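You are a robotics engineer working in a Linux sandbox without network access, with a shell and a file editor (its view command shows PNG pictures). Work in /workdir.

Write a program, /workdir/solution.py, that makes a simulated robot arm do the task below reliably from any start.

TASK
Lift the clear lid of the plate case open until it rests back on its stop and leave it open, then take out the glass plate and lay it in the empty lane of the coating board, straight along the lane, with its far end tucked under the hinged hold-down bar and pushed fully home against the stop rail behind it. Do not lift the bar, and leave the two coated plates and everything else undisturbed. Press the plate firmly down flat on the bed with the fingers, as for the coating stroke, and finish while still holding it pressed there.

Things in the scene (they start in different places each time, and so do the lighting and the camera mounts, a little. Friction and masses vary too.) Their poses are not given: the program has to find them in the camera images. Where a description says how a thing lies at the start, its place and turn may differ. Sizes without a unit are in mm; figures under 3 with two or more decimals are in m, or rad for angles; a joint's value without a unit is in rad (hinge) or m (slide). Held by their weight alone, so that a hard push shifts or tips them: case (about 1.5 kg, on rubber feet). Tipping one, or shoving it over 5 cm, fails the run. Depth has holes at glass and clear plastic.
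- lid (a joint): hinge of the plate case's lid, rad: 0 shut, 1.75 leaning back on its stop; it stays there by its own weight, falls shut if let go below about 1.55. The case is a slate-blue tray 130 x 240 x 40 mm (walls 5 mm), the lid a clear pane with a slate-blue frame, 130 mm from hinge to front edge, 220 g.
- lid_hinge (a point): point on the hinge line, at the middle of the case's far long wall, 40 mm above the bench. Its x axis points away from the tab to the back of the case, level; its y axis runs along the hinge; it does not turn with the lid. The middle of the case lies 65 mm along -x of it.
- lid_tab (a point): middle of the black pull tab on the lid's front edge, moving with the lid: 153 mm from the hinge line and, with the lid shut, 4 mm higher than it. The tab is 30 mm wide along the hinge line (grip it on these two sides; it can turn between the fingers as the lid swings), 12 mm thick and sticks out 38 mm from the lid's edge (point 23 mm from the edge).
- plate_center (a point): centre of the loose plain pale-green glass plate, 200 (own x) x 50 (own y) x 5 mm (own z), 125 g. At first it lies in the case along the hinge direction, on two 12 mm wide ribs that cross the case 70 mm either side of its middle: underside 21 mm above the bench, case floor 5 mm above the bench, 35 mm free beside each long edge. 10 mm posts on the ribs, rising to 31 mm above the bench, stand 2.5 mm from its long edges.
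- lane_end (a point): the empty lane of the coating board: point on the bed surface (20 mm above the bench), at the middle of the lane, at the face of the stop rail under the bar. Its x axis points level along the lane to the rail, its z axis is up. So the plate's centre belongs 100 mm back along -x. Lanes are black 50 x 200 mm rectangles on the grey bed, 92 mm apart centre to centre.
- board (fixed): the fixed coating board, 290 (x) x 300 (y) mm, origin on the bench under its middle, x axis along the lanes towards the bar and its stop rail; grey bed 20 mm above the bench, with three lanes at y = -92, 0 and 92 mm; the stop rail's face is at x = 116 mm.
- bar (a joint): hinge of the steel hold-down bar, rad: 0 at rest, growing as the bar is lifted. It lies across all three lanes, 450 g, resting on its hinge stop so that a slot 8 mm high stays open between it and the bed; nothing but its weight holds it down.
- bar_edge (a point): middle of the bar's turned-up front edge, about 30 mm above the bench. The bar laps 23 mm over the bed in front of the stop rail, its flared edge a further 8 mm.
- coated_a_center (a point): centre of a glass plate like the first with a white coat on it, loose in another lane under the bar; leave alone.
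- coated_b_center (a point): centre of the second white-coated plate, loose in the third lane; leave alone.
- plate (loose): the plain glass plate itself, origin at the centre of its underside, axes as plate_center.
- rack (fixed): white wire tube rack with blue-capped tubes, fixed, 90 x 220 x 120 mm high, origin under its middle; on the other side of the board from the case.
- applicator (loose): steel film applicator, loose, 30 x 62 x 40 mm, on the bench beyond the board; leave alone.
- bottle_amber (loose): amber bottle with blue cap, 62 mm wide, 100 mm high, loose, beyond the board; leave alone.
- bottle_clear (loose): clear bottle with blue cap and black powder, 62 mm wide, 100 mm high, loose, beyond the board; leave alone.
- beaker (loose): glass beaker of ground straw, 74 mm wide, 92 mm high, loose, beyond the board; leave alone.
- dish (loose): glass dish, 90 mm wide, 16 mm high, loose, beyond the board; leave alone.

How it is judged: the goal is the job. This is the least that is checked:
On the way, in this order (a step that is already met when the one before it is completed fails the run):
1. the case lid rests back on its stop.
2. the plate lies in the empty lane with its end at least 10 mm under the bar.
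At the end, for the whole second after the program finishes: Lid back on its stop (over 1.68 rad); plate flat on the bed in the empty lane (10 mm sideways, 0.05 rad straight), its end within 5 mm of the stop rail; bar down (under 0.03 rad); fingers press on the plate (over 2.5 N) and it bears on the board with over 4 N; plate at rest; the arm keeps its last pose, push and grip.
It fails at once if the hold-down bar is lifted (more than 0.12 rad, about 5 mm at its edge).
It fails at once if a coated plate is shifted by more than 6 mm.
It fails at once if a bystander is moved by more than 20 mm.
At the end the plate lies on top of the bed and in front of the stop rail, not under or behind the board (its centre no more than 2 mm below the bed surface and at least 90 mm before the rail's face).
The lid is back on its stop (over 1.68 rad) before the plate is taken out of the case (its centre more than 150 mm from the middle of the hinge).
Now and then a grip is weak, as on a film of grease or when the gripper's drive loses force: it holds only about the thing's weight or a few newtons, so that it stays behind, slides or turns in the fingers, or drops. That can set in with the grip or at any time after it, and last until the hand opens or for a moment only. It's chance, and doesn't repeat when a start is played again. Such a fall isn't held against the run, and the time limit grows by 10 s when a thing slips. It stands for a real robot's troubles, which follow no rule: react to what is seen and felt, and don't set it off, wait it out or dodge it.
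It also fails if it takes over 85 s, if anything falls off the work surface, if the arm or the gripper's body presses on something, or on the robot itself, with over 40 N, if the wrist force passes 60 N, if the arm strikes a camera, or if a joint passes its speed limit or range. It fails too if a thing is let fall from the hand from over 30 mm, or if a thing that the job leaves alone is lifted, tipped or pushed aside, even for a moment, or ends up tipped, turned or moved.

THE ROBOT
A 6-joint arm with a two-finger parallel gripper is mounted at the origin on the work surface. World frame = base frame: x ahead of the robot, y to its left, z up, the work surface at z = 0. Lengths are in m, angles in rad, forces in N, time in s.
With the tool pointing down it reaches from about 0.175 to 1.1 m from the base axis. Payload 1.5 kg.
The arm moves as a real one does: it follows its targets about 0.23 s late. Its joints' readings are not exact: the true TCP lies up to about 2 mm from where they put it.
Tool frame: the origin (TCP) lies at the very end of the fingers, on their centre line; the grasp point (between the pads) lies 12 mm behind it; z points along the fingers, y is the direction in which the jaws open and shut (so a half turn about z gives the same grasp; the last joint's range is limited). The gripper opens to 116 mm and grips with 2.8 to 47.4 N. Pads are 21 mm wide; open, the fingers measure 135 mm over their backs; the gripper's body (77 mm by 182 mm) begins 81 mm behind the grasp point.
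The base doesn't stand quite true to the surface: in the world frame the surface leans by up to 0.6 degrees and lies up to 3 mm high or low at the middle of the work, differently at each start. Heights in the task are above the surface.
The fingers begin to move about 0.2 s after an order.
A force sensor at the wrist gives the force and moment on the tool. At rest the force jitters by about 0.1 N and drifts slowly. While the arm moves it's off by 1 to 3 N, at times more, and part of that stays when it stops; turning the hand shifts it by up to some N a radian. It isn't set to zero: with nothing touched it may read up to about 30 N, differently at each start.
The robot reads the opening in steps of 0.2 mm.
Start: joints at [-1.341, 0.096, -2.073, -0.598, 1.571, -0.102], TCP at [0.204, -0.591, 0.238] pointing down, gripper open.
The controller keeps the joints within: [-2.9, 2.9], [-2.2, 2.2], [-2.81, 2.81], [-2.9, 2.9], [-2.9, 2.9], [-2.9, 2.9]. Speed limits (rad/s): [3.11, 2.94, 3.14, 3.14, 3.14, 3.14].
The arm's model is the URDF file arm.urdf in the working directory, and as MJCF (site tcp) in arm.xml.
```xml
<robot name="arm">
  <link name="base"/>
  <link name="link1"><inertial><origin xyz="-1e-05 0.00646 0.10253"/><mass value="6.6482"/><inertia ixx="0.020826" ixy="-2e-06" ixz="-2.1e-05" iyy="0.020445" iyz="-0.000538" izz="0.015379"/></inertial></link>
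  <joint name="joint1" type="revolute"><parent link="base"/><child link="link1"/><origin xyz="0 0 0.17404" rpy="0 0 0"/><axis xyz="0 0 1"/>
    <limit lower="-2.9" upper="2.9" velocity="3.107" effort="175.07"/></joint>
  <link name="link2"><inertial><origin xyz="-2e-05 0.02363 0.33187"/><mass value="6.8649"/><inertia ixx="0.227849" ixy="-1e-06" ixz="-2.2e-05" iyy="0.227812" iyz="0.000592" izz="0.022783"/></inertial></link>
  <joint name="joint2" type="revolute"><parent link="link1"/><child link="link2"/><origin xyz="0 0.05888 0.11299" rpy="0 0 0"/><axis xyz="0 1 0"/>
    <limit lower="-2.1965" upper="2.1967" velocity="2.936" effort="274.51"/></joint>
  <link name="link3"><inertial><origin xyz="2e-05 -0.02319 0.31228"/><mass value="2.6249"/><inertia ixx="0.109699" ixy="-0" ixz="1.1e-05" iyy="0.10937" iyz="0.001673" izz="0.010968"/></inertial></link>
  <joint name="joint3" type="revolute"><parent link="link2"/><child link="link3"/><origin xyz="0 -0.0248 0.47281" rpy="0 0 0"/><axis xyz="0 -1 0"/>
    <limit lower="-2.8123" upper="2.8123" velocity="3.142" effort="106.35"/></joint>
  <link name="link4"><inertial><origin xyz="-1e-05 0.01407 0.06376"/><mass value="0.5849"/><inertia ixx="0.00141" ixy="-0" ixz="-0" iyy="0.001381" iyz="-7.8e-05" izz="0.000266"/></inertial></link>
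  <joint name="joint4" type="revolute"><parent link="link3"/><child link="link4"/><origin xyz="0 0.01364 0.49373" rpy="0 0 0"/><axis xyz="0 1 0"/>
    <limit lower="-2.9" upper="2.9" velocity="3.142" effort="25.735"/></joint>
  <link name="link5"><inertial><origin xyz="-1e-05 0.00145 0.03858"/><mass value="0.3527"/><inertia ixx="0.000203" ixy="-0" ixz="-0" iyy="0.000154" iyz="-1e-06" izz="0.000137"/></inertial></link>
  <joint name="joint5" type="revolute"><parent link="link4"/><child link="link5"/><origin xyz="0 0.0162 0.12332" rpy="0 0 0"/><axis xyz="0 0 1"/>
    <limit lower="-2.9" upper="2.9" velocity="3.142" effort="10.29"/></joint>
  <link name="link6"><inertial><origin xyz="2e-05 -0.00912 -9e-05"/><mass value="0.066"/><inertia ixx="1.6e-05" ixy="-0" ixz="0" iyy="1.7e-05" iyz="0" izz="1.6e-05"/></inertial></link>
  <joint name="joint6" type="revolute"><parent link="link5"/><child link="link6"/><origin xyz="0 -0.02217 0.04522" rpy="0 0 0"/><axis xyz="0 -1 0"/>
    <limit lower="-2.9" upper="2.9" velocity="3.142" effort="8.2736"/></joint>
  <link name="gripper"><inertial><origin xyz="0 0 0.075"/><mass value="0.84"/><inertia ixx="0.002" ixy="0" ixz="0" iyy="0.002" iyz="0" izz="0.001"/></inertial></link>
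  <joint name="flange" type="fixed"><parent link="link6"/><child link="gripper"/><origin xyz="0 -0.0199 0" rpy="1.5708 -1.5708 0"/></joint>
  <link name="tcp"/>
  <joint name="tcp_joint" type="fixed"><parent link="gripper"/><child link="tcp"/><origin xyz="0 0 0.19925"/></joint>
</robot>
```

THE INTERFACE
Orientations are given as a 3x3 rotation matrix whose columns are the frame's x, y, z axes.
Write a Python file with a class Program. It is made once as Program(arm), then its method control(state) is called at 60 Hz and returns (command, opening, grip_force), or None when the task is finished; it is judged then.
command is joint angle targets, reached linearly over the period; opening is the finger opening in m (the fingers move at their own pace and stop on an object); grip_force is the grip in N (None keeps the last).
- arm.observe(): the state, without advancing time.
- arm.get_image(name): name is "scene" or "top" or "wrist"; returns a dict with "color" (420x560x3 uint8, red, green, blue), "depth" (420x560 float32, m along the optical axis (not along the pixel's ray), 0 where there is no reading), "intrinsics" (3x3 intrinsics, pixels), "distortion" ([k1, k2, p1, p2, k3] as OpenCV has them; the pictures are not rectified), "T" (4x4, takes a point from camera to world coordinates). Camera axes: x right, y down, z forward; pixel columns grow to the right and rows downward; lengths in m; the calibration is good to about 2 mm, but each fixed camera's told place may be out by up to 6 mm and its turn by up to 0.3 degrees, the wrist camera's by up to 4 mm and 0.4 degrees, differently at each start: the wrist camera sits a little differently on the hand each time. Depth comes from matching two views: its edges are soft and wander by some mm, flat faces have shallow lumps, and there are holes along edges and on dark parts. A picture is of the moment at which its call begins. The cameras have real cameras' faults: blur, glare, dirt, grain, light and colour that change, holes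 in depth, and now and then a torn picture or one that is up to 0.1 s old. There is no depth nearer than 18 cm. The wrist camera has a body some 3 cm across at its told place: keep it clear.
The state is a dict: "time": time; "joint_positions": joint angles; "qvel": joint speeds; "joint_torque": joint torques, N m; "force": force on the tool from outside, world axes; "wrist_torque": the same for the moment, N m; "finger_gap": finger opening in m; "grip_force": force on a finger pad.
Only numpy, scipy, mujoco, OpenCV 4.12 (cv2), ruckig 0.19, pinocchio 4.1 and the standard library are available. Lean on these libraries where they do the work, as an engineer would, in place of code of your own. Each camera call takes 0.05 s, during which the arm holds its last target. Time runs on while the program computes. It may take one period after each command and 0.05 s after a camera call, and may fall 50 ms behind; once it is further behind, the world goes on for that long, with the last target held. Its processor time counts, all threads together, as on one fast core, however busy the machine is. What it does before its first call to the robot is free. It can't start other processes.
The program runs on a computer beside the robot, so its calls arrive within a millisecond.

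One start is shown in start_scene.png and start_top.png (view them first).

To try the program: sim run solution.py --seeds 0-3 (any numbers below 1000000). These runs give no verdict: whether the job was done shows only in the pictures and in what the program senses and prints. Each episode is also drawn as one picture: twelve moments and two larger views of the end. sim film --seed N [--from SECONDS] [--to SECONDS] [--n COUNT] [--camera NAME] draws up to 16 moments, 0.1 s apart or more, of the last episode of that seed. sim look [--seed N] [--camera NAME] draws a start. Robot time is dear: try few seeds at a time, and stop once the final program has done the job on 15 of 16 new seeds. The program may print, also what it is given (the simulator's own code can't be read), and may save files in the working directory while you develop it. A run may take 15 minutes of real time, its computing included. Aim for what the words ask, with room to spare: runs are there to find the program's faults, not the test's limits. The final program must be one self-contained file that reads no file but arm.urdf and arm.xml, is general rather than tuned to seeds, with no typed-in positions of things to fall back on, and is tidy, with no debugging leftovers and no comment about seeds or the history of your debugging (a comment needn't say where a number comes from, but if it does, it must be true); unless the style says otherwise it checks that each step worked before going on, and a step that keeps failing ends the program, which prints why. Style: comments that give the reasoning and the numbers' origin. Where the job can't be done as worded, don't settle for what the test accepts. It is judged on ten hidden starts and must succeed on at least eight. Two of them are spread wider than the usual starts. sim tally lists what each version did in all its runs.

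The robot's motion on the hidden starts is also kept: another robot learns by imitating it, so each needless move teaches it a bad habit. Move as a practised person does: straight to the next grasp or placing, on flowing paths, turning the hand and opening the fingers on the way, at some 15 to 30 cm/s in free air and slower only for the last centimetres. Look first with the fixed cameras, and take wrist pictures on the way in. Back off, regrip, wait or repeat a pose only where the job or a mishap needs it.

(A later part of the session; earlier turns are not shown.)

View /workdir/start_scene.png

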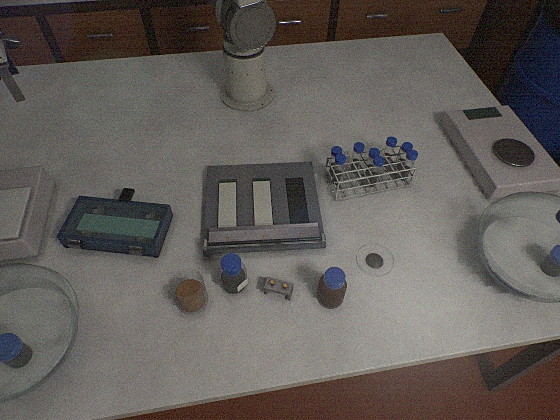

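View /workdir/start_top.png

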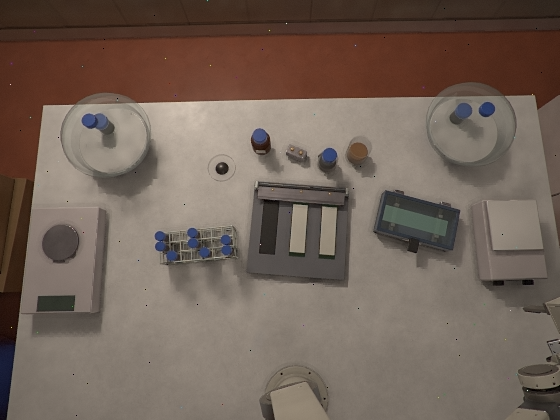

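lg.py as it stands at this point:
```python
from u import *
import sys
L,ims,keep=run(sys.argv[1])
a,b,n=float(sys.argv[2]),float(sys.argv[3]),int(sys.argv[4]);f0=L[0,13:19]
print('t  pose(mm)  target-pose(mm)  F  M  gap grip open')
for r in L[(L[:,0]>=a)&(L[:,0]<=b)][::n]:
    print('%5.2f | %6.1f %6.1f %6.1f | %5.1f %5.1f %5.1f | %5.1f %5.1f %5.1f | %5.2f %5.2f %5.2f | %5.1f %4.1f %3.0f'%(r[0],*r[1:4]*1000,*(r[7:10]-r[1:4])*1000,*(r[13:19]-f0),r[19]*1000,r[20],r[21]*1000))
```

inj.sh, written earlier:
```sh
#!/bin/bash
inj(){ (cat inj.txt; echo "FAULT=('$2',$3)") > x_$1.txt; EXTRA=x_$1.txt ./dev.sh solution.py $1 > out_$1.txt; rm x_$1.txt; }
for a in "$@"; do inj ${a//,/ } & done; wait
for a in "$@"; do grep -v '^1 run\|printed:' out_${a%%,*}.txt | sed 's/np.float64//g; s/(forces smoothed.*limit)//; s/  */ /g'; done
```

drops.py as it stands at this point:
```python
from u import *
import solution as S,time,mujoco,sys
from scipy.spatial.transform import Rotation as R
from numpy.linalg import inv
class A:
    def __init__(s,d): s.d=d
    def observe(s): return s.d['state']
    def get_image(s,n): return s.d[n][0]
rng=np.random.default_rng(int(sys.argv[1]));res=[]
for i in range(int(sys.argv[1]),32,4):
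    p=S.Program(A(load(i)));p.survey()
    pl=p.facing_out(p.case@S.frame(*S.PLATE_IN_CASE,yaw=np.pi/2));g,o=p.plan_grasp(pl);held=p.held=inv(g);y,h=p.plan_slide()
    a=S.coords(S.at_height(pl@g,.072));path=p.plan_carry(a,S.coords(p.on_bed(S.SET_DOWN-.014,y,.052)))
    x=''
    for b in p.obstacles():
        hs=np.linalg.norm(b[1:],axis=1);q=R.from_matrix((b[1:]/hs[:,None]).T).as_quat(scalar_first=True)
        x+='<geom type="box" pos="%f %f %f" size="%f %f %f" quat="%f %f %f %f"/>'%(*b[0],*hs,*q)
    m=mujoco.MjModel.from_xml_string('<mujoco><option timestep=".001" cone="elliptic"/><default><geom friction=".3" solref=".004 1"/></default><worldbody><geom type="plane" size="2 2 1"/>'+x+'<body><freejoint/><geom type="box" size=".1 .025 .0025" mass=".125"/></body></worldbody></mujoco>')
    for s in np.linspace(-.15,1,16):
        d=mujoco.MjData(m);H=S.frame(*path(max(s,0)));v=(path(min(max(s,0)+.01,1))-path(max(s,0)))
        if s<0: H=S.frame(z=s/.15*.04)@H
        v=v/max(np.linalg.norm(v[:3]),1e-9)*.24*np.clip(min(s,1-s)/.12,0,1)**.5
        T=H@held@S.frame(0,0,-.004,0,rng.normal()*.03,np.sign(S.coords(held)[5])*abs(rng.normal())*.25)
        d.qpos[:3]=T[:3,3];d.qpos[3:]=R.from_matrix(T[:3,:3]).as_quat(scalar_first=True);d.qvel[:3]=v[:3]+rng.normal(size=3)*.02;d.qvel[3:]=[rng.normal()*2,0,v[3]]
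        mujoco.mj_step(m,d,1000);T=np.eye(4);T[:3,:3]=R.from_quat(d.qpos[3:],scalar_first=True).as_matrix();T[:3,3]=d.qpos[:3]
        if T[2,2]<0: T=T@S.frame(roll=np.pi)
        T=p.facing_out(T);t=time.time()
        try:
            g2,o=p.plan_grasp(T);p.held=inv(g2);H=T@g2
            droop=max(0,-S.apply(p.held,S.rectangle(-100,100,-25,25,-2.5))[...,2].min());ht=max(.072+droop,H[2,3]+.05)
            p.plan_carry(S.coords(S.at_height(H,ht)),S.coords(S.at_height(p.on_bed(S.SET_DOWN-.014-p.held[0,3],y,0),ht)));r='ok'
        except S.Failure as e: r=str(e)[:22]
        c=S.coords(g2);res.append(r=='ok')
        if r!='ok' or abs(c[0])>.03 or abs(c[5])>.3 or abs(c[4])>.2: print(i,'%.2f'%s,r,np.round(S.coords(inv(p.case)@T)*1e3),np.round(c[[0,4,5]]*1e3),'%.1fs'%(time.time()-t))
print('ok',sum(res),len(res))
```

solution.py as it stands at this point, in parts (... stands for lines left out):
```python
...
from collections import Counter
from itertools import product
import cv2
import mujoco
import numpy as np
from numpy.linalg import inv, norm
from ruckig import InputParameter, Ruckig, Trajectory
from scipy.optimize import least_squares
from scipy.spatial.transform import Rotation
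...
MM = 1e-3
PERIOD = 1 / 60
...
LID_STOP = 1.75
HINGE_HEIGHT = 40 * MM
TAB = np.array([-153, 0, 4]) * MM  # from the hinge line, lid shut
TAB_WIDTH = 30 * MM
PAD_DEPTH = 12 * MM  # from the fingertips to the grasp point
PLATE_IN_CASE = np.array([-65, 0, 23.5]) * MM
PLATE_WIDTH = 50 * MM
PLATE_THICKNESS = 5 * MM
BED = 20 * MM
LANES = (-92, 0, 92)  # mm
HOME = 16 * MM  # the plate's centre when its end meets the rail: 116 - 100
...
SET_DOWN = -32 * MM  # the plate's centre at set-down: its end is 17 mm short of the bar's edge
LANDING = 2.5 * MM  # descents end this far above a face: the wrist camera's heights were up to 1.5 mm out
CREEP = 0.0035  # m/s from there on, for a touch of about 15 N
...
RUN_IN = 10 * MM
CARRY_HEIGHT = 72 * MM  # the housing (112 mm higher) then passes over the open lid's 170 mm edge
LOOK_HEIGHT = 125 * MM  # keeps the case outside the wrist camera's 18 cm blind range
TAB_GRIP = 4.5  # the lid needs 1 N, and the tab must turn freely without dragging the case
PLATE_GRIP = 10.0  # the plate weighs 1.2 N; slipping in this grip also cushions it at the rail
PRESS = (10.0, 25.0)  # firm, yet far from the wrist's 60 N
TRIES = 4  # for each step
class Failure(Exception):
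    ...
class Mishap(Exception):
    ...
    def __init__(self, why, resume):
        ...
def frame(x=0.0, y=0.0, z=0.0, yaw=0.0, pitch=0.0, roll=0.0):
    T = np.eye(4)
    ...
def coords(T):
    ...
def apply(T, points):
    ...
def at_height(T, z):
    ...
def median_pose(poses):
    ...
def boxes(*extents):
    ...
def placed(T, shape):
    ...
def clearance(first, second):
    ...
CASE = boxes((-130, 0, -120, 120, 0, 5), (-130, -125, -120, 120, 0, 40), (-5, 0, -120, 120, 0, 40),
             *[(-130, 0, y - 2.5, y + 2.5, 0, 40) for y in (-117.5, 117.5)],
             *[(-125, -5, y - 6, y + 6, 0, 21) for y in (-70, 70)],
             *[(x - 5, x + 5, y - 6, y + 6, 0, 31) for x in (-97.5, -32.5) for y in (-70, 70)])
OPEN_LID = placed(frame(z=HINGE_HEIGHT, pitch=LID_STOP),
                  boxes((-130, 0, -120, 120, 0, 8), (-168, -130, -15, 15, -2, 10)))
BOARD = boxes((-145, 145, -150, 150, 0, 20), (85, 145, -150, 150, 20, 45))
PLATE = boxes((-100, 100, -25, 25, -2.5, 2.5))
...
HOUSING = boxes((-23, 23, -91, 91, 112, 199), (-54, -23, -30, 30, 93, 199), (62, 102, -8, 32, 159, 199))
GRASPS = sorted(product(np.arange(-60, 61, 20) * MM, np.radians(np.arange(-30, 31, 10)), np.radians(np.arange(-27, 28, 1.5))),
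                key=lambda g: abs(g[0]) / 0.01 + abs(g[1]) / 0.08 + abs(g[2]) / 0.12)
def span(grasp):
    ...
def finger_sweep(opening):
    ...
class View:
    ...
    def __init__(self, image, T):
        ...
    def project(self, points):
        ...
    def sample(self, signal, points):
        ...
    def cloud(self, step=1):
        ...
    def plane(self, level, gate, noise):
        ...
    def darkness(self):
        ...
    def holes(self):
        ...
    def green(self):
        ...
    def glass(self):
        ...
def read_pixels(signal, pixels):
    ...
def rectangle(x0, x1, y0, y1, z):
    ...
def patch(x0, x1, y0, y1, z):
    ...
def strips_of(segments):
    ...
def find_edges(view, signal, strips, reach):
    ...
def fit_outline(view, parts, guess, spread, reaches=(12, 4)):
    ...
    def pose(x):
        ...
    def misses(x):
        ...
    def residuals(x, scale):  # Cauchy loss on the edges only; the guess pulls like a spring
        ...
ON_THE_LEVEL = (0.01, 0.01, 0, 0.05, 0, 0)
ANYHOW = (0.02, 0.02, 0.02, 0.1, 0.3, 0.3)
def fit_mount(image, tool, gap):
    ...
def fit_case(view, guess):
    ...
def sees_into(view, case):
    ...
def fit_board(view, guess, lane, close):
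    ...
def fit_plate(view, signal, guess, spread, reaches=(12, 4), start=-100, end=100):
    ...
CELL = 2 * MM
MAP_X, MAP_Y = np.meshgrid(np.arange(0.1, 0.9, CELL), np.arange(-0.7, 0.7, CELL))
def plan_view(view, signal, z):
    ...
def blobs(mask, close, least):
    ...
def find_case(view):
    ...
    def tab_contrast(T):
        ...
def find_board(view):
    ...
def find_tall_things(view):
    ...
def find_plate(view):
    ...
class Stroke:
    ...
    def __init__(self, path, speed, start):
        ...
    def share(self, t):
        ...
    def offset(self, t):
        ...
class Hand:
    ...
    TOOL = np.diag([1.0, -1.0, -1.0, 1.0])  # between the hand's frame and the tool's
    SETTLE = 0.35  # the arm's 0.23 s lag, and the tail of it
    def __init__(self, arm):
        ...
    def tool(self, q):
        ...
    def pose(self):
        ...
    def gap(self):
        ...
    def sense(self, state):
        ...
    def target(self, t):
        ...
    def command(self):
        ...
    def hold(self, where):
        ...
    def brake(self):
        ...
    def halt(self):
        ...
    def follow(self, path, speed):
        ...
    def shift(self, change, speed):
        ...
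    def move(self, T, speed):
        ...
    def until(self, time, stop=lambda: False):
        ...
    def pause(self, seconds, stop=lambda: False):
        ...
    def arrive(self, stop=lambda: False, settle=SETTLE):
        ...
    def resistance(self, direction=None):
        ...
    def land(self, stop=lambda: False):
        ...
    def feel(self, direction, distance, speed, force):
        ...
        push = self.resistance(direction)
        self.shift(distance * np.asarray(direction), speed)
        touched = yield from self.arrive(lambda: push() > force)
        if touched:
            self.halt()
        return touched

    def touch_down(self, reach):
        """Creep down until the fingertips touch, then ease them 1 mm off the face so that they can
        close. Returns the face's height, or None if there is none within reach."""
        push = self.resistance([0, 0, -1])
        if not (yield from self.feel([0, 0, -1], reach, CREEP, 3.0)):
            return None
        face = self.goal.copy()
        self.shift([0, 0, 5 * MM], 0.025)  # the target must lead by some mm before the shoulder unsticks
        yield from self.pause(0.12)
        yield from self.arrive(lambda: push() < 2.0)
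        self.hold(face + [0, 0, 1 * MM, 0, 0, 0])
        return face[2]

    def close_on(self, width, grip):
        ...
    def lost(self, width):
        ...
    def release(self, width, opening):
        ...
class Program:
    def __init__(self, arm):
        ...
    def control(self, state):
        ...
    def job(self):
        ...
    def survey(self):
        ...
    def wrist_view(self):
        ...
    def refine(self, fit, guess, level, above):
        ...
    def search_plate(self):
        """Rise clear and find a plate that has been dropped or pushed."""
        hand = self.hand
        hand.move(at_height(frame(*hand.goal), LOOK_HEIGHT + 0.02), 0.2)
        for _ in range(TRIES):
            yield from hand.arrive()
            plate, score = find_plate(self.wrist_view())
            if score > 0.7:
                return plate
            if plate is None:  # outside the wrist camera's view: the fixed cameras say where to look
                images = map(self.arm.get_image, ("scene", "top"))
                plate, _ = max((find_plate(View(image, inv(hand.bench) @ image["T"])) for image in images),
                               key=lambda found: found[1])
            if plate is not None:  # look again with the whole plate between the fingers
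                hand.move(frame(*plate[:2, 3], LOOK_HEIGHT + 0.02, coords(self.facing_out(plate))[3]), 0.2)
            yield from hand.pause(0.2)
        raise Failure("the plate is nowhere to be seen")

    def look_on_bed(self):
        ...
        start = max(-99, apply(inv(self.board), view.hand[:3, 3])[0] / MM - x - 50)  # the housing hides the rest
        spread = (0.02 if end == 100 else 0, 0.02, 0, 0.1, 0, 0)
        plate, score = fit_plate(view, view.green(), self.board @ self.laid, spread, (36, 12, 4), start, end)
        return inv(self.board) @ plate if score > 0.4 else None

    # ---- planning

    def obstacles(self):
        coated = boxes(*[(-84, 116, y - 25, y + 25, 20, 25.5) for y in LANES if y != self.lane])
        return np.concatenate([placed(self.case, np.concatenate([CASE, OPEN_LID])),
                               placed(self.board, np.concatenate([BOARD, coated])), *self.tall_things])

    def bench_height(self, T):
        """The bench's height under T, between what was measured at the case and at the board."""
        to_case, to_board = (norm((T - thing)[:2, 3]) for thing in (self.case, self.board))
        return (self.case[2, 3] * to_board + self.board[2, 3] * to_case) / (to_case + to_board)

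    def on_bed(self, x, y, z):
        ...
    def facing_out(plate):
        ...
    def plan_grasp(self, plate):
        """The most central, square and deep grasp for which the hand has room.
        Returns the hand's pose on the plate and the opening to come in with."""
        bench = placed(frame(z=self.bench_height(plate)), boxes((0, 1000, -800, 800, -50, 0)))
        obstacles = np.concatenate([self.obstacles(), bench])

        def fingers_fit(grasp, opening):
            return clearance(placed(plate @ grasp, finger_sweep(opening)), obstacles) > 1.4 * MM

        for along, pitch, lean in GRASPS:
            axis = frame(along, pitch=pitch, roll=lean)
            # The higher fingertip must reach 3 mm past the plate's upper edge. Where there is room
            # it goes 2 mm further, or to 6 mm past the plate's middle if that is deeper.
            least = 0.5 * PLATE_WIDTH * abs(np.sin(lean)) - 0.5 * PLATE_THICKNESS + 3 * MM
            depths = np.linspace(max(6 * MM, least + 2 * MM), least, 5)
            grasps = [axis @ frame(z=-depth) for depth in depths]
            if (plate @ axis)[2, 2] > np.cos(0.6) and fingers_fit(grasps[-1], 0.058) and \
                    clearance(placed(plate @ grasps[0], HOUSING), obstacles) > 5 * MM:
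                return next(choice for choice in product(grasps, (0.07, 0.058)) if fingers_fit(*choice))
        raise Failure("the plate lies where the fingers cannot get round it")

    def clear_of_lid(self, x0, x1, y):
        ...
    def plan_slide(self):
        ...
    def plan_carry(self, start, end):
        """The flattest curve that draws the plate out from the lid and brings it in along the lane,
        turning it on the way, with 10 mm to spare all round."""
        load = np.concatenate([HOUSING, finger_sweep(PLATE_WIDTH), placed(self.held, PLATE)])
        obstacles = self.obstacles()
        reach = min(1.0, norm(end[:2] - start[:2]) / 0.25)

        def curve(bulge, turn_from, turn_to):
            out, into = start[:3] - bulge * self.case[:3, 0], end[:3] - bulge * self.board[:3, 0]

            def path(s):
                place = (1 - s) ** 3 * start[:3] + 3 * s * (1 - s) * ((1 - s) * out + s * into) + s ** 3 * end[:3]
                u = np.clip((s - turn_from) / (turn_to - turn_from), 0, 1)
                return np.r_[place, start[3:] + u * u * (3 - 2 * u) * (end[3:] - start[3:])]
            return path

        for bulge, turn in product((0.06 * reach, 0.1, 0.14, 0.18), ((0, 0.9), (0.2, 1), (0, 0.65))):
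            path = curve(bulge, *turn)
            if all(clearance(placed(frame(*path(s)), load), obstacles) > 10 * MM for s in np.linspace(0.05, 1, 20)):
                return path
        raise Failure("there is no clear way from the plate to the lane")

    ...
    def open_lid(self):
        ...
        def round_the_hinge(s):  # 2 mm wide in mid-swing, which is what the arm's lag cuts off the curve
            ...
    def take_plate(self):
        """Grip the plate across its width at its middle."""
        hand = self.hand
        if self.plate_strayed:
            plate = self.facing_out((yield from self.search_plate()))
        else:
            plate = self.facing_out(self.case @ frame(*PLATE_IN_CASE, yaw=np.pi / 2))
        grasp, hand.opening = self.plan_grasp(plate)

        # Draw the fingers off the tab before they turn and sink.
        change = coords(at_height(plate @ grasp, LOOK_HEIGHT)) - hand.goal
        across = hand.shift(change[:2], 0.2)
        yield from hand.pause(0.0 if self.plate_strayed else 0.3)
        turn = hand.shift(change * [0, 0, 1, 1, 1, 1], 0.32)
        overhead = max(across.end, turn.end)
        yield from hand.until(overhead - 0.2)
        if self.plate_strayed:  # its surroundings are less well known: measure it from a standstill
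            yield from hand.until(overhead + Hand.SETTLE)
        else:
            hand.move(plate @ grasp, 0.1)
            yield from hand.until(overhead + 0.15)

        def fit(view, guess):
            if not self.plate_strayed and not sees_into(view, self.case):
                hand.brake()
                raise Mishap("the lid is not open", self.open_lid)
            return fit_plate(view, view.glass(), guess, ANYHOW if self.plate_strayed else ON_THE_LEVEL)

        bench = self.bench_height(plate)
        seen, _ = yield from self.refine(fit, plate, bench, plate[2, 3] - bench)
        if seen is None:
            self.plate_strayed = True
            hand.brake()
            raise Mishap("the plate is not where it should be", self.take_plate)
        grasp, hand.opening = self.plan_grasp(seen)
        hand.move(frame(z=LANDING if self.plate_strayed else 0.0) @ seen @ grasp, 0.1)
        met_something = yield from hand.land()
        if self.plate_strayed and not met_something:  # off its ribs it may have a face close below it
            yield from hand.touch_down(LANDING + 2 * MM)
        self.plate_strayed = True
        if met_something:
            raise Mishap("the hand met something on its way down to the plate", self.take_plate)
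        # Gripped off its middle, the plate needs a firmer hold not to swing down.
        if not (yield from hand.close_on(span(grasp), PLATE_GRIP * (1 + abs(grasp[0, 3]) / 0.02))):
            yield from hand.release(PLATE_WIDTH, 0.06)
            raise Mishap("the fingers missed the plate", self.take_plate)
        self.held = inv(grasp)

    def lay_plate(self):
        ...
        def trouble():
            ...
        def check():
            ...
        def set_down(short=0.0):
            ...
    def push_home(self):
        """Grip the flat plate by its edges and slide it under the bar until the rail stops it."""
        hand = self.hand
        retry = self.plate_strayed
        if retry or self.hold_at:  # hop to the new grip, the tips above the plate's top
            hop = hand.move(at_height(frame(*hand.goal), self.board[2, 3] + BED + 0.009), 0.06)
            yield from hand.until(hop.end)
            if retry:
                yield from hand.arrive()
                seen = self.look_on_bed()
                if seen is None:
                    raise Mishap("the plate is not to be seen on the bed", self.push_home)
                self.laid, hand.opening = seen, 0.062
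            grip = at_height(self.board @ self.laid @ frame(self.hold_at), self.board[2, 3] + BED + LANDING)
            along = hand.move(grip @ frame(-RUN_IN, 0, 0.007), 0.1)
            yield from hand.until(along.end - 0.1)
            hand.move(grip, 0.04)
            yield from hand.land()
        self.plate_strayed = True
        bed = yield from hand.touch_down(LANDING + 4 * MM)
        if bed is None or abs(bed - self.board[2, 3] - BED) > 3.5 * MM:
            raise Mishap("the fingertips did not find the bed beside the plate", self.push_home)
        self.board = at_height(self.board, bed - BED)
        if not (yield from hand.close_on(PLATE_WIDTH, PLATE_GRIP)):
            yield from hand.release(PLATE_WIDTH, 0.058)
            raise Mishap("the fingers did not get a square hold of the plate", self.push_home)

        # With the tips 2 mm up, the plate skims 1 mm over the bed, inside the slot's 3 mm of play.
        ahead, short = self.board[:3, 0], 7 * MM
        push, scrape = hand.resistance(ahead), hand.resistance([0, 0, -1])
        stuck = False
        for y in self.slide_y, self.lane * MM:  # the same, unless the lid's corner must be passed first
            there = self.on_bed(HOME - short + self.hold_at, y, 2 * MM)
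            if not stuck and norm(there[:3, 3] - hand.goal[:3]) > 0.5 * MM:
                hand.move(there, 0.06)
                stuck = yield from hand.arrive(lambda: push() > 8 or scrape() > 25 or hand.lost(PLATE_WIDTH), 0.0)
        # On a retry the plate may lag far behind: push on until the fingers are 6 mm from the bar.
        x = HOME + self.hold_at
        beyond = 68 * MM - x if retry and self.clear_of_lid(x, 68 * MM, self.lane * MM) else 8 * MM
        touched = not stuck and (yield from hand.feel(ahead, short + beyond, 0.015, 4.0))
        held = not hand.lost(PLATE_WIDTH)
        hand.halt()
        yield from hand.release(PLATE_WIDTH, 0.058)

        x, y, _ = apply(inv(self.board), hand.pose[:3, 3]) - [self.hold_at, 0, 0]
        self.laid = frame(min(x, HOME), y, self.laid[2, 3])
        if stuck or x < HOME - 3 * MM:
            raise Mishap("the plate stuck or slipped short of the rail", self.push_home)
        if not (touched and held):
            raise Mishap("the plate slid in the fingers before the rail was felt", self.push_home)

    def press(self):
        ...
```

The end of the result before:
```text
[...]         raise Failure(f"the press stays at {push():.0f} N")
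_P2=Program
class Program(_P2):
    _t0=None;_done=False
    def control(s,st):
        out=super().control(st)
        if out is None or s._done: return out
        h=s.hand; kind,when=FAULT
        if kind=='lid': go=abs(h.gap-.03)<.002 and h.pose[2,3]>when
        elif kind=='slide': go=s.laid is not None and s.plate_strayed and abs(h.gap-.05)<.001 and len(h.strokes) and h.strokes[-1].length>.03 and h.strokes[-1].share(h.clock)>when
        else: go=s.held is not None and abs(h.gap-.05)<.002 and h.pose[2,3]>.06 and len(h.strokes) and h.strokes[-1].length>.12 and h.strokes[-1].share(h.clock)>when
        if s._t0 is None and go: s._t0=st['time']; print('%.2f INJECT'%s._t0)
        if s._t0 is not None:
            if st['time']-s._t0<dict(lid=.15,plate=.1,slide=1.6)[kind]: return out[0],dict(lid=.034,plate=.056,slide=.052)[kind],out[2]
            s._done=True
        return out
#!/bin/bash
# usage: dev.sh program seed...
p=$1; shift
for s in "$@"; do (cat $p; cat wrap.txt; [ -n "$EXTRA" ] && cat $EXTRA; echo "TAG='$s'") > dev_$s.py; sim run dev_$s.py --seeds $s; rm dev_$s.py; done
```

```bash
cd /workdir && python3 - <<'E'
s=open('solution.py').read()
old=s[s.index("    def obstacles(self):"):s.index("    def bench_height")]
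new='''    def obstacles(self, near):
        """Boxes for all that the hand must miss, with the bench as high as it is `near` that pose."""
        bench = placed(frame(z=self.bench_height(near)), boxes((0, 1000, -800, 800, -50, 0)))
        coated = boxes(*[(-84, 116, y - 25, y + 25, 20, 25.5) for y in LANES if y != self.lane])
        return np.concatenate([bench, placed(self.case, np.concatenate([CASE, OPEN_LID])),
                               placed(self.board, np.concatenate([BOARD, coated])), *self.tall_things])

    def resting(self, plate):
        """A fallen plate's pose, raised out of its support if the fit has sunk it a little."""
        obstacles = self.obstacles(plate)
        raised = (frame(z=z) @ plate for z in np.arange(0, 5, 0.25) * MM)
        return next((T for T in raised if clearance(placed(T, PLATE), obstacles) > 0), plate)

'''
s=s.replace(old,new)
s=s.replace('''        bench = placed(frame(z=self.bench_height(plate)), boxes((0, 1000, -800, 800, -50, 0)))
        obstacles = np.concatenate([self.obstacles(), bench])

        def fingers_fit''','''        obstacles = self.obstacles(plate)

        def fingers_fit''')
s=s.replace('''        obstacles = self.obstacles()
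        reach''','''        obstacles = self.obstacles(self.board)
        reach''')
s=s.replace('''            if score > 0.7:
                return plate
''','''            if score > 0.7:
                return self.resting(plate)
''')
s=s.replace('''        grasp, hand.opening = self.plan_grasp(seen)
''','''        if self.plate_strayed:
            seen = self.resting(seen)
        grasp, hand.opening = self.plan_grasp(seen)
''')
open('solution.py','w').write(s)
E
sed -i 's/p.obstacles()/p.obstacles(p.board)[1:]/' drops.py
./inj.sh 14,plate,.5 15,plate,.9
```

```text
seed 14: ran (31.16 s, 0.16 s of it while the program computed)
 peaks : {'wrist_N': 20.3, 'joint_speed': 0.5}
 4.47 refine [-2. -2.6 -0.1 5.2 0. 0. ] [((1.0), (-0.1)), ((1.0), (-0.1)), ((1.0), (-0.2))] z=102
 grasp [ 0. -0.8 -5.9 0. 0. -130.9] 0.07 plate [ 381. 419. 23. 2060. 0. 0.]
 10.44 refine [ 1.5 2.5 -0.1 3.9 0. 0. ] [((1.0), (23.3)), ((1.0), (23.3)), ((1.0), (23.2))] z=108
 grasp [ 0. -0.6 -6. 0. 0. -104.7] 0.07 plate [ 378. 419. 23. 2063. 0. 0.]
 13.34 INJECT
 At 13.8 s: the plate slipped out of the fingers; trying again
 grasp [ 0. 0. -0.5 0. 0. 0. ] 0.07 plate [411. 205. 3. 749. 4. -4.]
 16.49 refine [ 0.5 -0.2 -0.8 0.6 -5. -10.8] [((1.0), (2.1)), ((1.0), (2.1)), ((1.0), (2.2))] z=125
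 grasp [ 0. 0. -0.5 0. 0. 0. ] 0.07 plate [412. 205. 3. 750. -1. -14.]
 22.57 refine [0.7 0. 0.6 3.4 0. 0. ] [((1.0), (0.5)), ((1.0), (0.5)), ((1.0), (0.5))] z=66
 23.66 laid; held [0.3 0. 0.5 0.8 0. 0. ]
 bed error -1.0
 27.74 home: hand-hold_at [17.3 0. 1.1]
 on bed [16. 0.2 -0.5]
 Done at 29.7 s: plate home, pressed with 13 N
 press height [16.6 0.2 4.8] mount score 1.0
seed 14 drawn, picture: /workdir/pics/film_62_14.png
seed 15: ran (41.1 s, 0.18 s of it while the program computed)
 peaks : {'wrist_N': 18.27, 'joint_speed': 0.49}
 2.32 refine [2.1 0.6 3.3 9.4 0. 0. ] [((1.0), (3.3)), ((1.0), (3.3)), ((1.0), (3.3))] z=102
 grasp [ 0. 0.8 -5.9 0. 0. 130.9] 0.07 plate [ 509. -360. 27. -1380. 0. 0.]
 8.28 refine [-3.8 0.5 0.1 -2.7 0. 0. ] [((1.0), (26.9)), ((1.0), (26.9)), ((1.0), (26.8))] z=108
 grasp [ 0. 0.8 -5.9 0. 0. 130.9] 0.07 plate [ 509. -356. 27. -1383. 0. 0.]
 11.83 INJECT
 At 12.3 s: the plate slipped out of the fingers; trying again
 grasp [ 0. 0. -0.5 0. 0. 0. ] 0.07 plate [ 483. 14. 26. -178. -3. -2.]
 14.60 refine [ 0.1 0.1 -1.3 -0.5 -5.4 -33.3] [((1.0), (24.3)), ((1.0), (24.9)), ((1.0), (24.4))] z=125
 grasp [ 0. 0. -0.5 0. 0. 0. ] 0.07 plate [ 483. 14. 27. -179. -8. -35.]
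 At 18.7 s: the fingers missed the plate; trying again
 grasp [ 0. 0. -0.5 0. 0. 0. ] 0.07 plate [ 483. 6. 27. -189. 8. -7.]
 21.22 refine [ -0.3 0.3 -2.5 0.5 -16.5 -3. ] [((1.0), (24.1)), ((1.0), (24.3)), ((1.0), (23.9))] z=126
 grasp [ 0. 0. -1.9 0. 0. 0. ] 0.058 plate [ 483. 7. 27. -188. -9. -10.]
 At 25.2 s: the plate slipped out of the fingers; trying again
 grasp [ 0. 0. -0.5 0. 0. 0. ] 0.07 plate [ 483. 6. 26. -188. -2. -4.]
 27.58 refine [ 0.4 0. -1.7 -0.8 -3.2 -1.2] [((1.0), (24.6)), ((1.0), (24.4)), ((1.0), (24.4))] z=126
 grasp [ 0. 0. -0.5 0. 0. 0. ] 0.07 plate [ 484. 6. 27. -189. -5. -5.]
 32.65 refine [ 0.2 -1.6 -1. 8.9 0. 0. ] [((1.0), (2.3)), ((1.0), (2.3)), ((1.0), (2.3))] z=66
 33.75 laid; held [ 0.4 0.1 0.5 -0. 0. 0. ]
 bed error -0.6
 37.72 home: hand-hold_at [17.3 0.1 1.2]
 on bed [16. 0.3 2.5]
 Done at 39.6 s: plate home, pressed with 14 N
 press height [16.7 -0.3 5. ] mount score 1.0
seed 15 drawn, picture: /workdir/pics/film_63_15.png
```

```bash
cd /workdir && python3 lg.py 15 15.5 19.2 0.2; echo; python3 lg.py 15 22.4 25.5 0.15; echo; python3 lg.py 15 28.8 31.5 0.2
```

View /workdir/pics/film_63_15.png

```text


Traceback (most recent call last):
  File "/workdir/lg.py", line 4, in <module>
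    a,b,n=float(sys.argv[2]),float(sys.argv[3]),int(sys.argv[4]);f0=L[0,13:19]
                                                ~~~^^^^^^^^^^^^^
ValueError: invalid literal for int() with base 10: '0.2'
Traceback (most recent call last):
  File "/workdir/lg.py", line 4, in <module>
    a,b,n=float(sys.argv[2]),float(sys.argv[3]),int(sys.argv[4]);f0=L[0,13:19]
                                                ~~~^^^^^^^^^^^^^
ValueError: invalid literal for int() with base 10: '0.15'
Traceback (most recent call last):
  File "/workdir/lg.py", line 4, in <module>
    a,b,n=float(sys.argv[2]),float(sys.argv[3]),int(sys.argv[4]);f0=L[0,13:19]
                                                ~~~^^^^^^^^^^^^^
ValueError: invalid literal for int() with base 10: '0.2'
```

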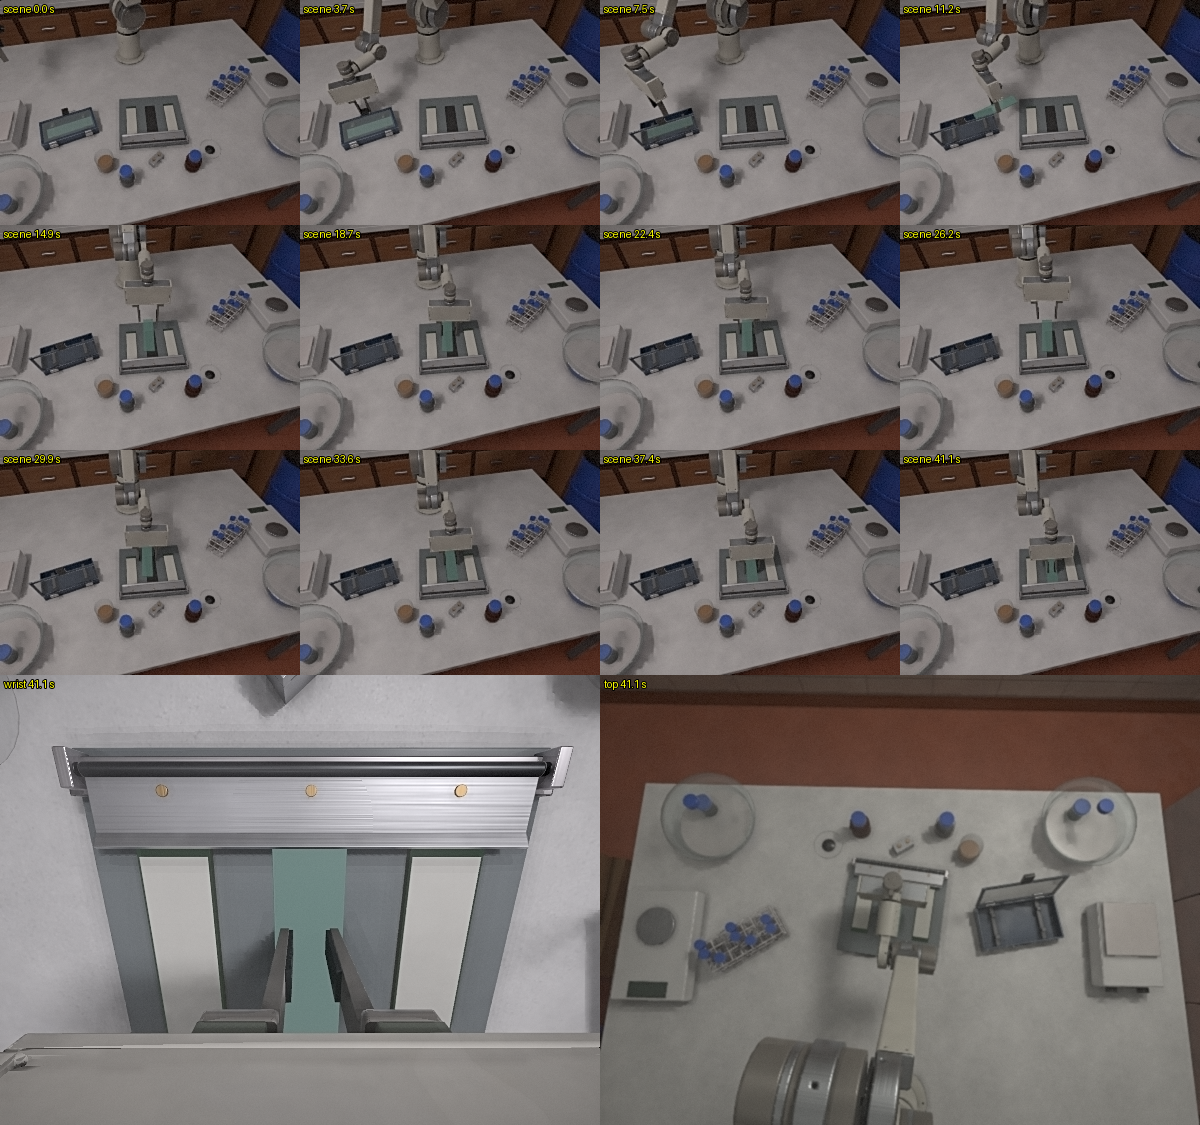

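```bash
cd /workdir && python3 lg.py 15 15.8 19.0 10; echo; python3 lg.py 15 22.6 25.5 10; echo; python3 lg.py 15 29 31.5 10;  python3 lg.py 14 18 20.5 10
```

```text
t  pose(mm)  target-pose(mm)  F  M  gap grip open
15.80 |  482.0   11.9   41.2 |   0.8   2.4 -11.7 |  -2.8   0.4   0.2 |  0.16 -0.09  0.09 |  69.9  0.0  70
15.97 |  481.1   13.2   31.5 |   1.7   1.1  -2.1 |  -2.5  -0.6   0.6 |  0.18 -0.10  0.08 |  69.9  0.0  70
16.13 |  481.7   14.0   30.0 |   1.1   0.3  -0.7 |  -2.5  -0.1   0.2 |  0.18 -0.11  0.08 |  69.9  0.0  70
16.30 |  481.9   14.3   29.5 |   0.9  -0.0  -0.9 |  -2.3  -0.0  -0.1 |  0.17 -0.09  0.09 |  69.9  0.0  70
16.47 |  481.7   14.4   28.6 |   1.1  -0.1  -0.5 |  -2.2  -0.1   0.2 |  0.16 -0.10  0.09 |  69.9  0.0  70
16.63 |  481.5   14.4   27.8 |   1.3  -0.1  -0.3 |  -2.5  -0.2   0.3 |  0.18 -0.10  0.09 |  69.9  0.0  70
16.80 |  481.4   14.4   27.1 |   1.4  -0.1  -0.2 |  -2.2  -0.3   0.4 |  0.17 -0.10  0.07 |  69.9  0.0  70
16.97 |  481.3   14.4   26.4 |   1.5  -0.1  -0.1 |  -2.3  -0.6   0.4 |  0.18 -0.09  0.07 |  69.9  0.0  70
17.13 |  482.4   14.3   26.3 |   0.4  -0.0  -0.6 |  -2.2  -0.3   0.2 |  0.17 -0.10  0.08 |  69.9  0.0  70
17.30 |  482.8   14.3   25.9 |   0.0   0.0  -0.8 |  -2.3  -0.4  -0.0 |  0.16 -0.09  0.09 |  69.9  0.0  70
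17.47 |  482.7   14.3   25.3 |   0.1  -0.0  -0.4 |  -2.6  -0.5   0.1 |  0.18 -0.09  0.08 |  69.9  0.0  70
17.63 |  482.6   14.3   24.9 |   0.2  -0.0  -0.0 |  -2.4  -0.2   0.4 |  0.17 -0.09  0.09 |  69.9  0.0  70
17.80 |  482.7   14.3   24.9 |   0.2  -0.0   0.0 |  -2.4  -0.3   0.1 |  0.17 -0.09  0.09 |  69.9  0.0  30
17.97 |  482.7   14.3   24.9 |   0.1  -0.0   0.0 |  -2.5  -0.2   0.3 |  0.17 -0.09  0.09 |  69.4  0.0  30
18.13 |  482.7   14.3   24.9 |   0.1  -0.0   0.0 |  -2.4  -0.4   0.2 |  0.17 -0.10  0.09 |  51.5  0.0  30
18.30 |  483.6   14.2   25.4 |  -0.8   0.1  -0.5 |  -3.1  -0.0   3.1 |  0.14  0.12  0.06 |  46.8  8.5  60
18.47 |  485.1   14.2   26.2 |  -2.2   0.1  -1.3 |  -3.0   1.3   6.3 |  0.24  0.15  0.09 |  33.9  9.6  60
18.63 |  484.9   14.2   26.1 |  -2.1   0.1  -1.2 |  -2.6  -0.1  -0.0 |  0.16 -0.07  0.08 |  48.1  0.0  60
18.80 |  485.0   14.2   26.1 |  -2.1   0.1   0.1 |  -2.4  -0.0  -0.1 |  0.16 -0.09  0.09 |  59.5  0.0  60
18.97 |  484.5   14.2   26.1 |  -1.7   0.1  16.2 |  -2.7  -0.3  -0.2 |  0.17 -0.10  0.08 |  60.0  0.0  60

t  pose(mm)  target-pose(mm)  F  M  gap grip open
22.60 |  481.9    4.9   30.1 |   1.1   1.7  -2.4 |  -2.0  -0.8  -0.0 |  0.15 -0.09  0.08 |  58.0  0.0  58
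22.77 |  482.7    5.3   28.6 |   0.3   1.3  -1.1 |  -2.7  -0.1   0.3 |  0.15 -0.10  0.08 |  58.0  0.0  58
22.93 |  482.9    6.2   28.2 |   0.1   0.4  -1.2 |  -2.2  -0.1   0.6 |  0.16 -0.09  0.09 |  58.0  0.0  58
23.10 |  482.7    6.6   27.3 |   0.3   0.0  -0.9 |  -2.5  -0.1   0.4 |  0.15 -0.10  0.08 |  58.0  0.0  58
23.27 |  482.6    6.7   26.4 |   0.5  -0.1  -0.7 |  -2.4  -0.4   0.3 |  0.15 -0.10  0.08 |  58.0  0.0  58
23.43 |  482.5    6.7   25.7 |   0.6  -0.1  -0.6 |  -2.6  -0.2   0.1 |  0.15 -0.10  0.09 |  58.0  0.0  58
23.60 |  482.4    6.7   25.1 |   0.7  -0.1  -0.5 |  -2.4  -0.4   0.2 |  0.15 -0.09  0.08 |  58.0  0.0  58
23.77 |  482.3    6.7   24.5 |   0.7  -0.1  -0.5 |  -2.4  -0.3   0.2 |  0.15 -0.08  0.08 |  58.0  0.0  58
23.93 |  482.2    6.7   23.8 |   0.8  -0.1  -0.4 |  -2.4  -0.3   0.4 |  0.15 -0.09  0.08 |  58.0  0.0  58
24.10 |  482.1    6.7   23.2 |   0.9  -0.1  -0.0 |  -2.3  -0.1   0.2 |  0.15 -0.08  0.08 |  58.0  0.0  58
24.27 |  482.1    6.7   22.9 |   1.0  -0.1   0.3 |  -2.5  -0.0   0.3 |  0.14 -0.09  0.08 |  58.0  0.0  58
24.43 |  482.1    6.7   22.8 |   0.9  -0.1   0.4 |  -2.3   0.1   0.2 |  0.14 -0.10  0.09 |  58.0  0.0  30
24.60 |  482.1    6.7   22.8 |   0.9  -0.1   0.4 |  -2.4  -0.1   0.3 |  0.15 -0.09  0.08 |  57.5  0.0  30
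24.77 |  482.1    6.6   22.8 |   0.9  -0.1   0.4 |  -2.7   0.0   0.5 |  0.15 -0.07  0.10 |  49.7 10.0  30
24.93 |  482.6    6.6   23.0 |   0.4  -0.0   1.5 |  -2.4  -0.3  -0.0 |  0.15 -0.04  0.08 |  49.7  6.8  30
25.10 |  483.1    6.5   23.6 |  -0.1   0.1  16.2 |  -2.3  -0.4  -0.7 |  0.12 -0.07  0.07 |  49.7  6.4  30
25.27 |  483.2    6.6   34.2 |  -0.1   0.0  18.0 |  -2.4   0.5  -0.3 |  0.14 -0.07  0.09 |  32.3  0.0  70
25.43 |  485.8    6.4   50.3 |  -2.8   0.2  13.8 |  -2.2   0.3   1.1 |  0.14 -0.09  0.09 |  33.1  0.0  70

t  pose(mm)  target-pose(mm)  F  M  gap grip open
29.00 |  482.4    5.4   29.9 |   1.4   0.8  -1.4 |  -2.4  -0.4  -0.3 |  0.14 -0.10  0.08 |  69.9  0.0  70
29.17 |  483.1    5.1   29.1 |   0.8   1.0  -0.9 |  -2.4  -0.5   0.5 |  0.14 -0.10  0.07 |  69.9  0.0  70
29.33 |  483.1    5.2   28.5 |   0.7   1.0  -0.9 |  -2.6  -0.3   0.5 |  0.15 -0.11  0.08 |  69.9  0.0  70
29.50 |  482.9    5.9   27.6 |   0.9   0.2  -0.5 |  -2.5  -0.4   0.7 |  0.15 -0.10  0.08 |  69.9  0.0  70
29.67 |  482.7    6.3   26.8 |   1.1  -0.1  -0.3 |  -2.4  -0.7   0.5 |  0.15 -0.11  0.09 |  69.9  0.0  70
29.83 |  482.6    6.3   26.1 |   1.2  -0.2  -0.2 |  -2.2  -0.4   0.4 |  0.15 -0.11  0.07 |  69.9  0.0  70
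30.00 |  482.5    6.3   25.5 |   1.3  -0.2  -0.2 |  -2.3  -0.2   0.7 |  0.15 -0.11  0.06 |  69.9  0.0  70
30.17 |  482.5    6.3   24.8 |   1.4  -0.2  -0.2 |  -2.3  -0.1   0.5 |  0.15 -0.11  0.08 |  69.9  0.0  70
30.33 |  483.6    6.2   24.8 |   0.2  -0.0  -0.7 |  -2.1  -0.2   0.6 |  0.15 -0.11  0.07 |  69.9  0.0  70
30.50 |  483.8    6.2   24.3 |   0.0  -0.0  -0.3 |  -2.5  -0.0   0.3 |  0.15 -0.11  0.08 |  69.9  0.0  70
30.67 |  483.8    6.2   24.1 |   0.1  -0.0  -0.0 |  -2.5  -0.2   0.7 |  0.14 -0.10  0.08 |  69.9  0.0  70
30.83 |  483.8    6.2   24.1 |   0.0  -0.0  -0.0 |  -2.4  -0.4   0.3 |  0.15 -0.10  0.08 |  69.9  0.0  30
31.00 |  483.8    6.2   24.1 |   0.0  -0.0  -0.0 |  -2.5  -0.2   0.4 |  0.14 -0.10  0.08 |  65.5  0.0  30
31.17 |  483.8    6.2   24.0 |   0.0   0.0   0.0 |  -2.6  -0.1   0.4 |  0.15 -0.11  0.09 |  49.4 10.0  30
31.33 |  483.8    6.2   24.0 |   0.0   0.0   0.3 |  -2.6   0.0   0.5 |  0.14 -0.10  0.08 |  49.4 10.0  30
31.50 |  483.8    6.2   24.0 |   0.0   0.0  10.2 |  -2.5  -0.3   0.5 |  0.14 -0.10  0.07 |  49.4 10.0  30
t  pose(mm)  target-pose(mm)  F  M  gap grip open
18.01 |  407.7  203.8   10.3 |   3.9   1.1  -5.3 |   0.8   0.2  -0.4 |  0.02 -0.08 -0.16 |  69.9  0.0  70
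18.18 |  407.1  203.4    4.7 |   4.5   1.4   0.2 |   0.9   0.5  -0.2 |  0.03 -0.08 -0.17 |  69.9  0.0  70
18.34 |  410.0  204.4    5.2 |   1.6   0.5  -0.7 |   0.6   0.3  -0.4 |  0.03 -0.10 -0.17 |  69.9  0.0  70
18.51 |  411.4  204.8    5.1 |   0.2   0.0  -1.1 |   0.8   0.7  -0.1 |  0.02 -0.09 -0.18 |  69.9  0.0  70
18.68 |  411.5  204.8    4.2 |   0.2   0.0  -0.9 |   0.6   0.4  -0.0 |  0.02 -0.09 -0.17 |  69.9  0.0  70
18.84 |  411.5  204.8    3.6 |   0.1  -0.0  -0.8 |   0.8   0.4   0.1 |  0.02 -0.08 -0.17 |  69.9  0.0  70
19.01 |  411.6  204.9    3.0 |   0.0  -0.0  -0.8 |   0.6   0.5   0.0 |  0.03 -0.08 -0.17 |  69.9  0.0  70
19.18 |  411.6  204.9    2.4 |   0.0  -0.0  -0.8 |   0.6   0.2   0.1 |  0.02 -0.09 -0.16 |  69.9  0.0  70
19.34 |  411.6  204.9    1.8 |   0.0  -0.0  -0.8 |   0.8   0.5  -0.1 |  0.02 -0.09 -0.18 |  69.9  0.0  70
19.51 |  411.6  204.9    1.2 |   0.0  -0.0  -0.8 |   1.0   0.5   0.1 |  0.02 -0.08 -0.17 |  69.9  0.0  70
19.68 |  411.6  204.9    0.7 |   0.0  -0.0  -0.2 |   0.8   0.6   0.1 |  0.03 -0.09 -0.17 |  69.9  0.0  70
19.84 |  411.6  204.9    0.5 |   0.0  -0.0  -0.0 |   0.7   0.6  -0.1 |  0.03 -0.08 -0.16 |  69.9  0.0  70
20.01 |  411.6  204.9    0.5 |  -0.0  -0.0  -0.0 |   0.7   0.5   0.1 |  0.02 -0.08 -0.16 |  69.9  0.0  30
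20.18 |  411.6  204.9    0.5 |  -0.0  -0.0  -0.0 |   0.8   0.6  -0.2 |  0.03 -0.08 -0.17 |  63.7  0.0  30
20.34 |  411.6  204.9    0.5 |  -0.0  -0.0  -0.0 |   0.4   0.6  -0.1 |  0.07 -0.05 -0.17 |  49.7 10.0  30
```

```bash
cd /workdir && python3 - <<'E'
s=open('solution.py').read()
old=s[s.index("    def resting(self"):s.index("    def bench_height")]
new='''    def resting(self, plate):
        """A fallen plate's fitted pose, made to rest on its support: the fit may sink it by a
        millimetre or two, and roll it by 0.04 rad where it really lies level."""
        if abs(coords(plate)[5]) < 0.05:
            plate = frame(*coords(plate)[:5])
        obstacles = self.obstacles(plate)
        raised = (frame(z=z) @ plate for z in np.arange(0, 5, 0.25) * MM)
        return next((T for T in raised if clearance(placed(T, PLATE), obstacles) > 0), plate)

'''
s=s.replace(old,new)
s=s.replace('''    def touch_down(self, reach):
        """Creep down until the fingertips touch, then ease them 1 mm off the face so that they can
        close. Returns the face's height, or None if there is none within reach."""
        push = self.resistance([0, 0, -1])
        if not (yield from self.feel([0, 0, -1], reach, CREEP, 3.0)):''','''    def touch_down(self):
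        """Creep on from a landing until the fingertips touch, then ease them 1 mm off the face so
        that they can close. Returns the face's height, or None if there is none within reach."""
        push = self.resistance([0, 0, -1])
        if not (yield from self.feel([0, 0, -1], LANDING + 5 * MM, CREEP, 3.0)):''')
s=s.replace("hand.touch_down(LANDING + 2 * MM)","hand.touch_down()").replace("hand.touch_down(LANDING + 4 * MM)","hand.touch_down()")
open('solution.py','w').write(s)
E
./inj.sh 15,plate,.9 16,plate,.7 18,slide,.3
```

```text
seed 15: ran (28.89 s, 0.17 s of it while the program computed)
 peaks : {'wrist_N': 18.3, 'joint_speed': 0.49}
 2.31 refine [2.1 0.6 3.3 9.3 0. 0. ] [((1.0), (3.3)), ((1.0), (3.3)), ((1.0), (3.3))] z=102
 grasp [ 0. 0.8 -5.9 0. 0. 130.9] 0.07 plate [ 509. -360. 27. -1380. 0. 0.]
 8.28 refine [-3.8 0.5 0.1 -2.9 0. 0. ] [((1.0), (26.9)), ((1.0), (26.9)), ((1.0), (26.8))] z=108
 grasp [ 0. 0.8 -5.9 0. 0. 130.9] 0.07 plate [ 509. -356. 27. -1383. 0. 0.]
 11.82 INJECT
 At 12.3 s: the plate slipped out of the fingers; trying again
 grasp [ 0. 0. -0.5 0. 0. 0. ] 0.07 plate [ 482. 14. 26. -180. -3. 0.]
 14.57 refine [ 0.1 0.1 -1.3 0.1 -3.1 -41.2] [((1.0), (24.2)), ((1.0), (24.8)), ((1.0), (24.5))] z=125
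 grasp [ 0. 0. -0.5 0. 0. 0. ] 0.07 plate [ 483. 14. 27. -180. -6. 0.]
 20.43 refine [ 0.1 -1.6 -1. 8.6 0. 0. ] [((1.0), (2.3)), ((1.0), (2.3)), ((1.0), (2.3))] z=66
 21.52 laid; held [-0.2 0.1 0.5 0.5 0. -0. ]
 bed error -0.5
 25.51 home: hand-hold_at [17.8 0.1 1.2]
 on bed [16. 0.3 2.8]
 Done at 27.4 s: plate home, pressed with 14 N
 press height [17.2 -0.3 4.9] mount score 1.0
seed 15 drawn, picture: /workdir/pics/film_65_15.png
seed 16: ran (27.67 s, 0.18 s of it while the program computed)
 peaks : {'wrist_N': 22.44, 'joint_speed': 0.49}
 2.20 refine [1.5 1.8 2.1 9.1 0. 0. ] [((1.0), (2.0)), ((1.0), (2.0)), ((1.0), (2.1))] z=102
 grasp [ 0. 0.8 -5.9 0. 0. 130.9] 0.07 plate [ 413. -358. 26. -1647. 0. 0.]
 8.17 refine [ 4.1 -1.5 -0.1 -11.1 0. 0. ] [((1.0), (25.4)), ((1.0), (25.5)), ((1.0), (25.5))] z=108
 grasp [ 0. 0.8 -5.9 0. 0. 130.9] 0.07 plate [ 411. -362. 25. -1658. 0. 0.]
 11.38 INJECT
 At 11.8 s: the plate slipped out of the fingers; trying again
 grasp [ 0. 0. -0.5 0. 0. 0. ] 0.07 plate [437. -32. 25. -89. 2. -0.]
 14.35 refine [-0.1 0.3 0.2 1. -4.3 0.3] [((1.0), (25.3)), ((1.0), (25.4)), ((1.0), (25.5))] z=125
 grasp [ 0. 0. -1.9 0. 0. 0. ] 0.07 plate [437. -32. 26. -88. -3. -0.]
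 19.47 refine [-0.6 -0.7 0.3 8.7 0. 0. ] [((1.0), (2.3)), ((1.0), (2.3)), ((1.0), (2.3))] z=65
 20.53 laid; held [ 0.1 0.2 1.9 -1.4 0. 0. ]
 bed error 0.3
 24.30 home: hand-hold_at [17.6 0.1 1.1]
 on bed [16. 0.3 2.5]
 Done at 26.2 s: plate home, pressed with 13 N
 press height [16.9 0.2 4.9] mount score 0.93
seed 16 drawn, picture: /workdir/pics/film_64_16.png
seed 18: ran (31.53 s, 0.18 s of it while the program computed)
 peaks : {'wrist_N': 18.9, 'joint_speed': 0.5}
 4.50 refine [-6.2 0.6 4.9 9.2 0. 0. ] [((1.0), (4.9)), ((1.0), (4.9)), ((1.0), (4.9))] z=102
 grasp [ 0. -0.8 -5.9 0. 0. -130.9] 0.07 plate [ 499. 375. 28. 1728. 0. 0.]
 10.48 refine [ 7.5 2.2 -0.1 0.7 0. 0. ] [((1.0), (28.4)), ((1.0), (28.3)), ((1.0), (28.2))] z=108
 grasp [ 0. -0.6 -6. 0. 0. -104.7] 0.07 plate [ 495. 382. 28. 1729. 0. 0.]
 14.82 refine [ 2.2 -1. 0.3 6.4 0. 0. ] [((1.0), (5.3)), ((1.0), (5.2)), ((0.93), (5.2))] z=64
 15.95 laid; held [ -0. 0.2 6. -0.4 0. 104.7]
 18.50 INJECT
 At 20.8 s: the plate slid in the fingers before the rail was felt; trying again
 20.82 laid; held [ -0. 0.2 6. -0.4 0. 104.7]
 on bed [16. 0. -4.2]
 bed error -0.1
 28.13 home: hand-hold_at [49.7 0.4 1.1]
 on bed [16. 0.7 0.4]
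 Done at 30.1 s: plate home, pressed with 13 N
 press height [49.1 0.4 4.8] mount score 1.0
seed 18 drawn, picture: /workdir/pics/film_66_18.png
```

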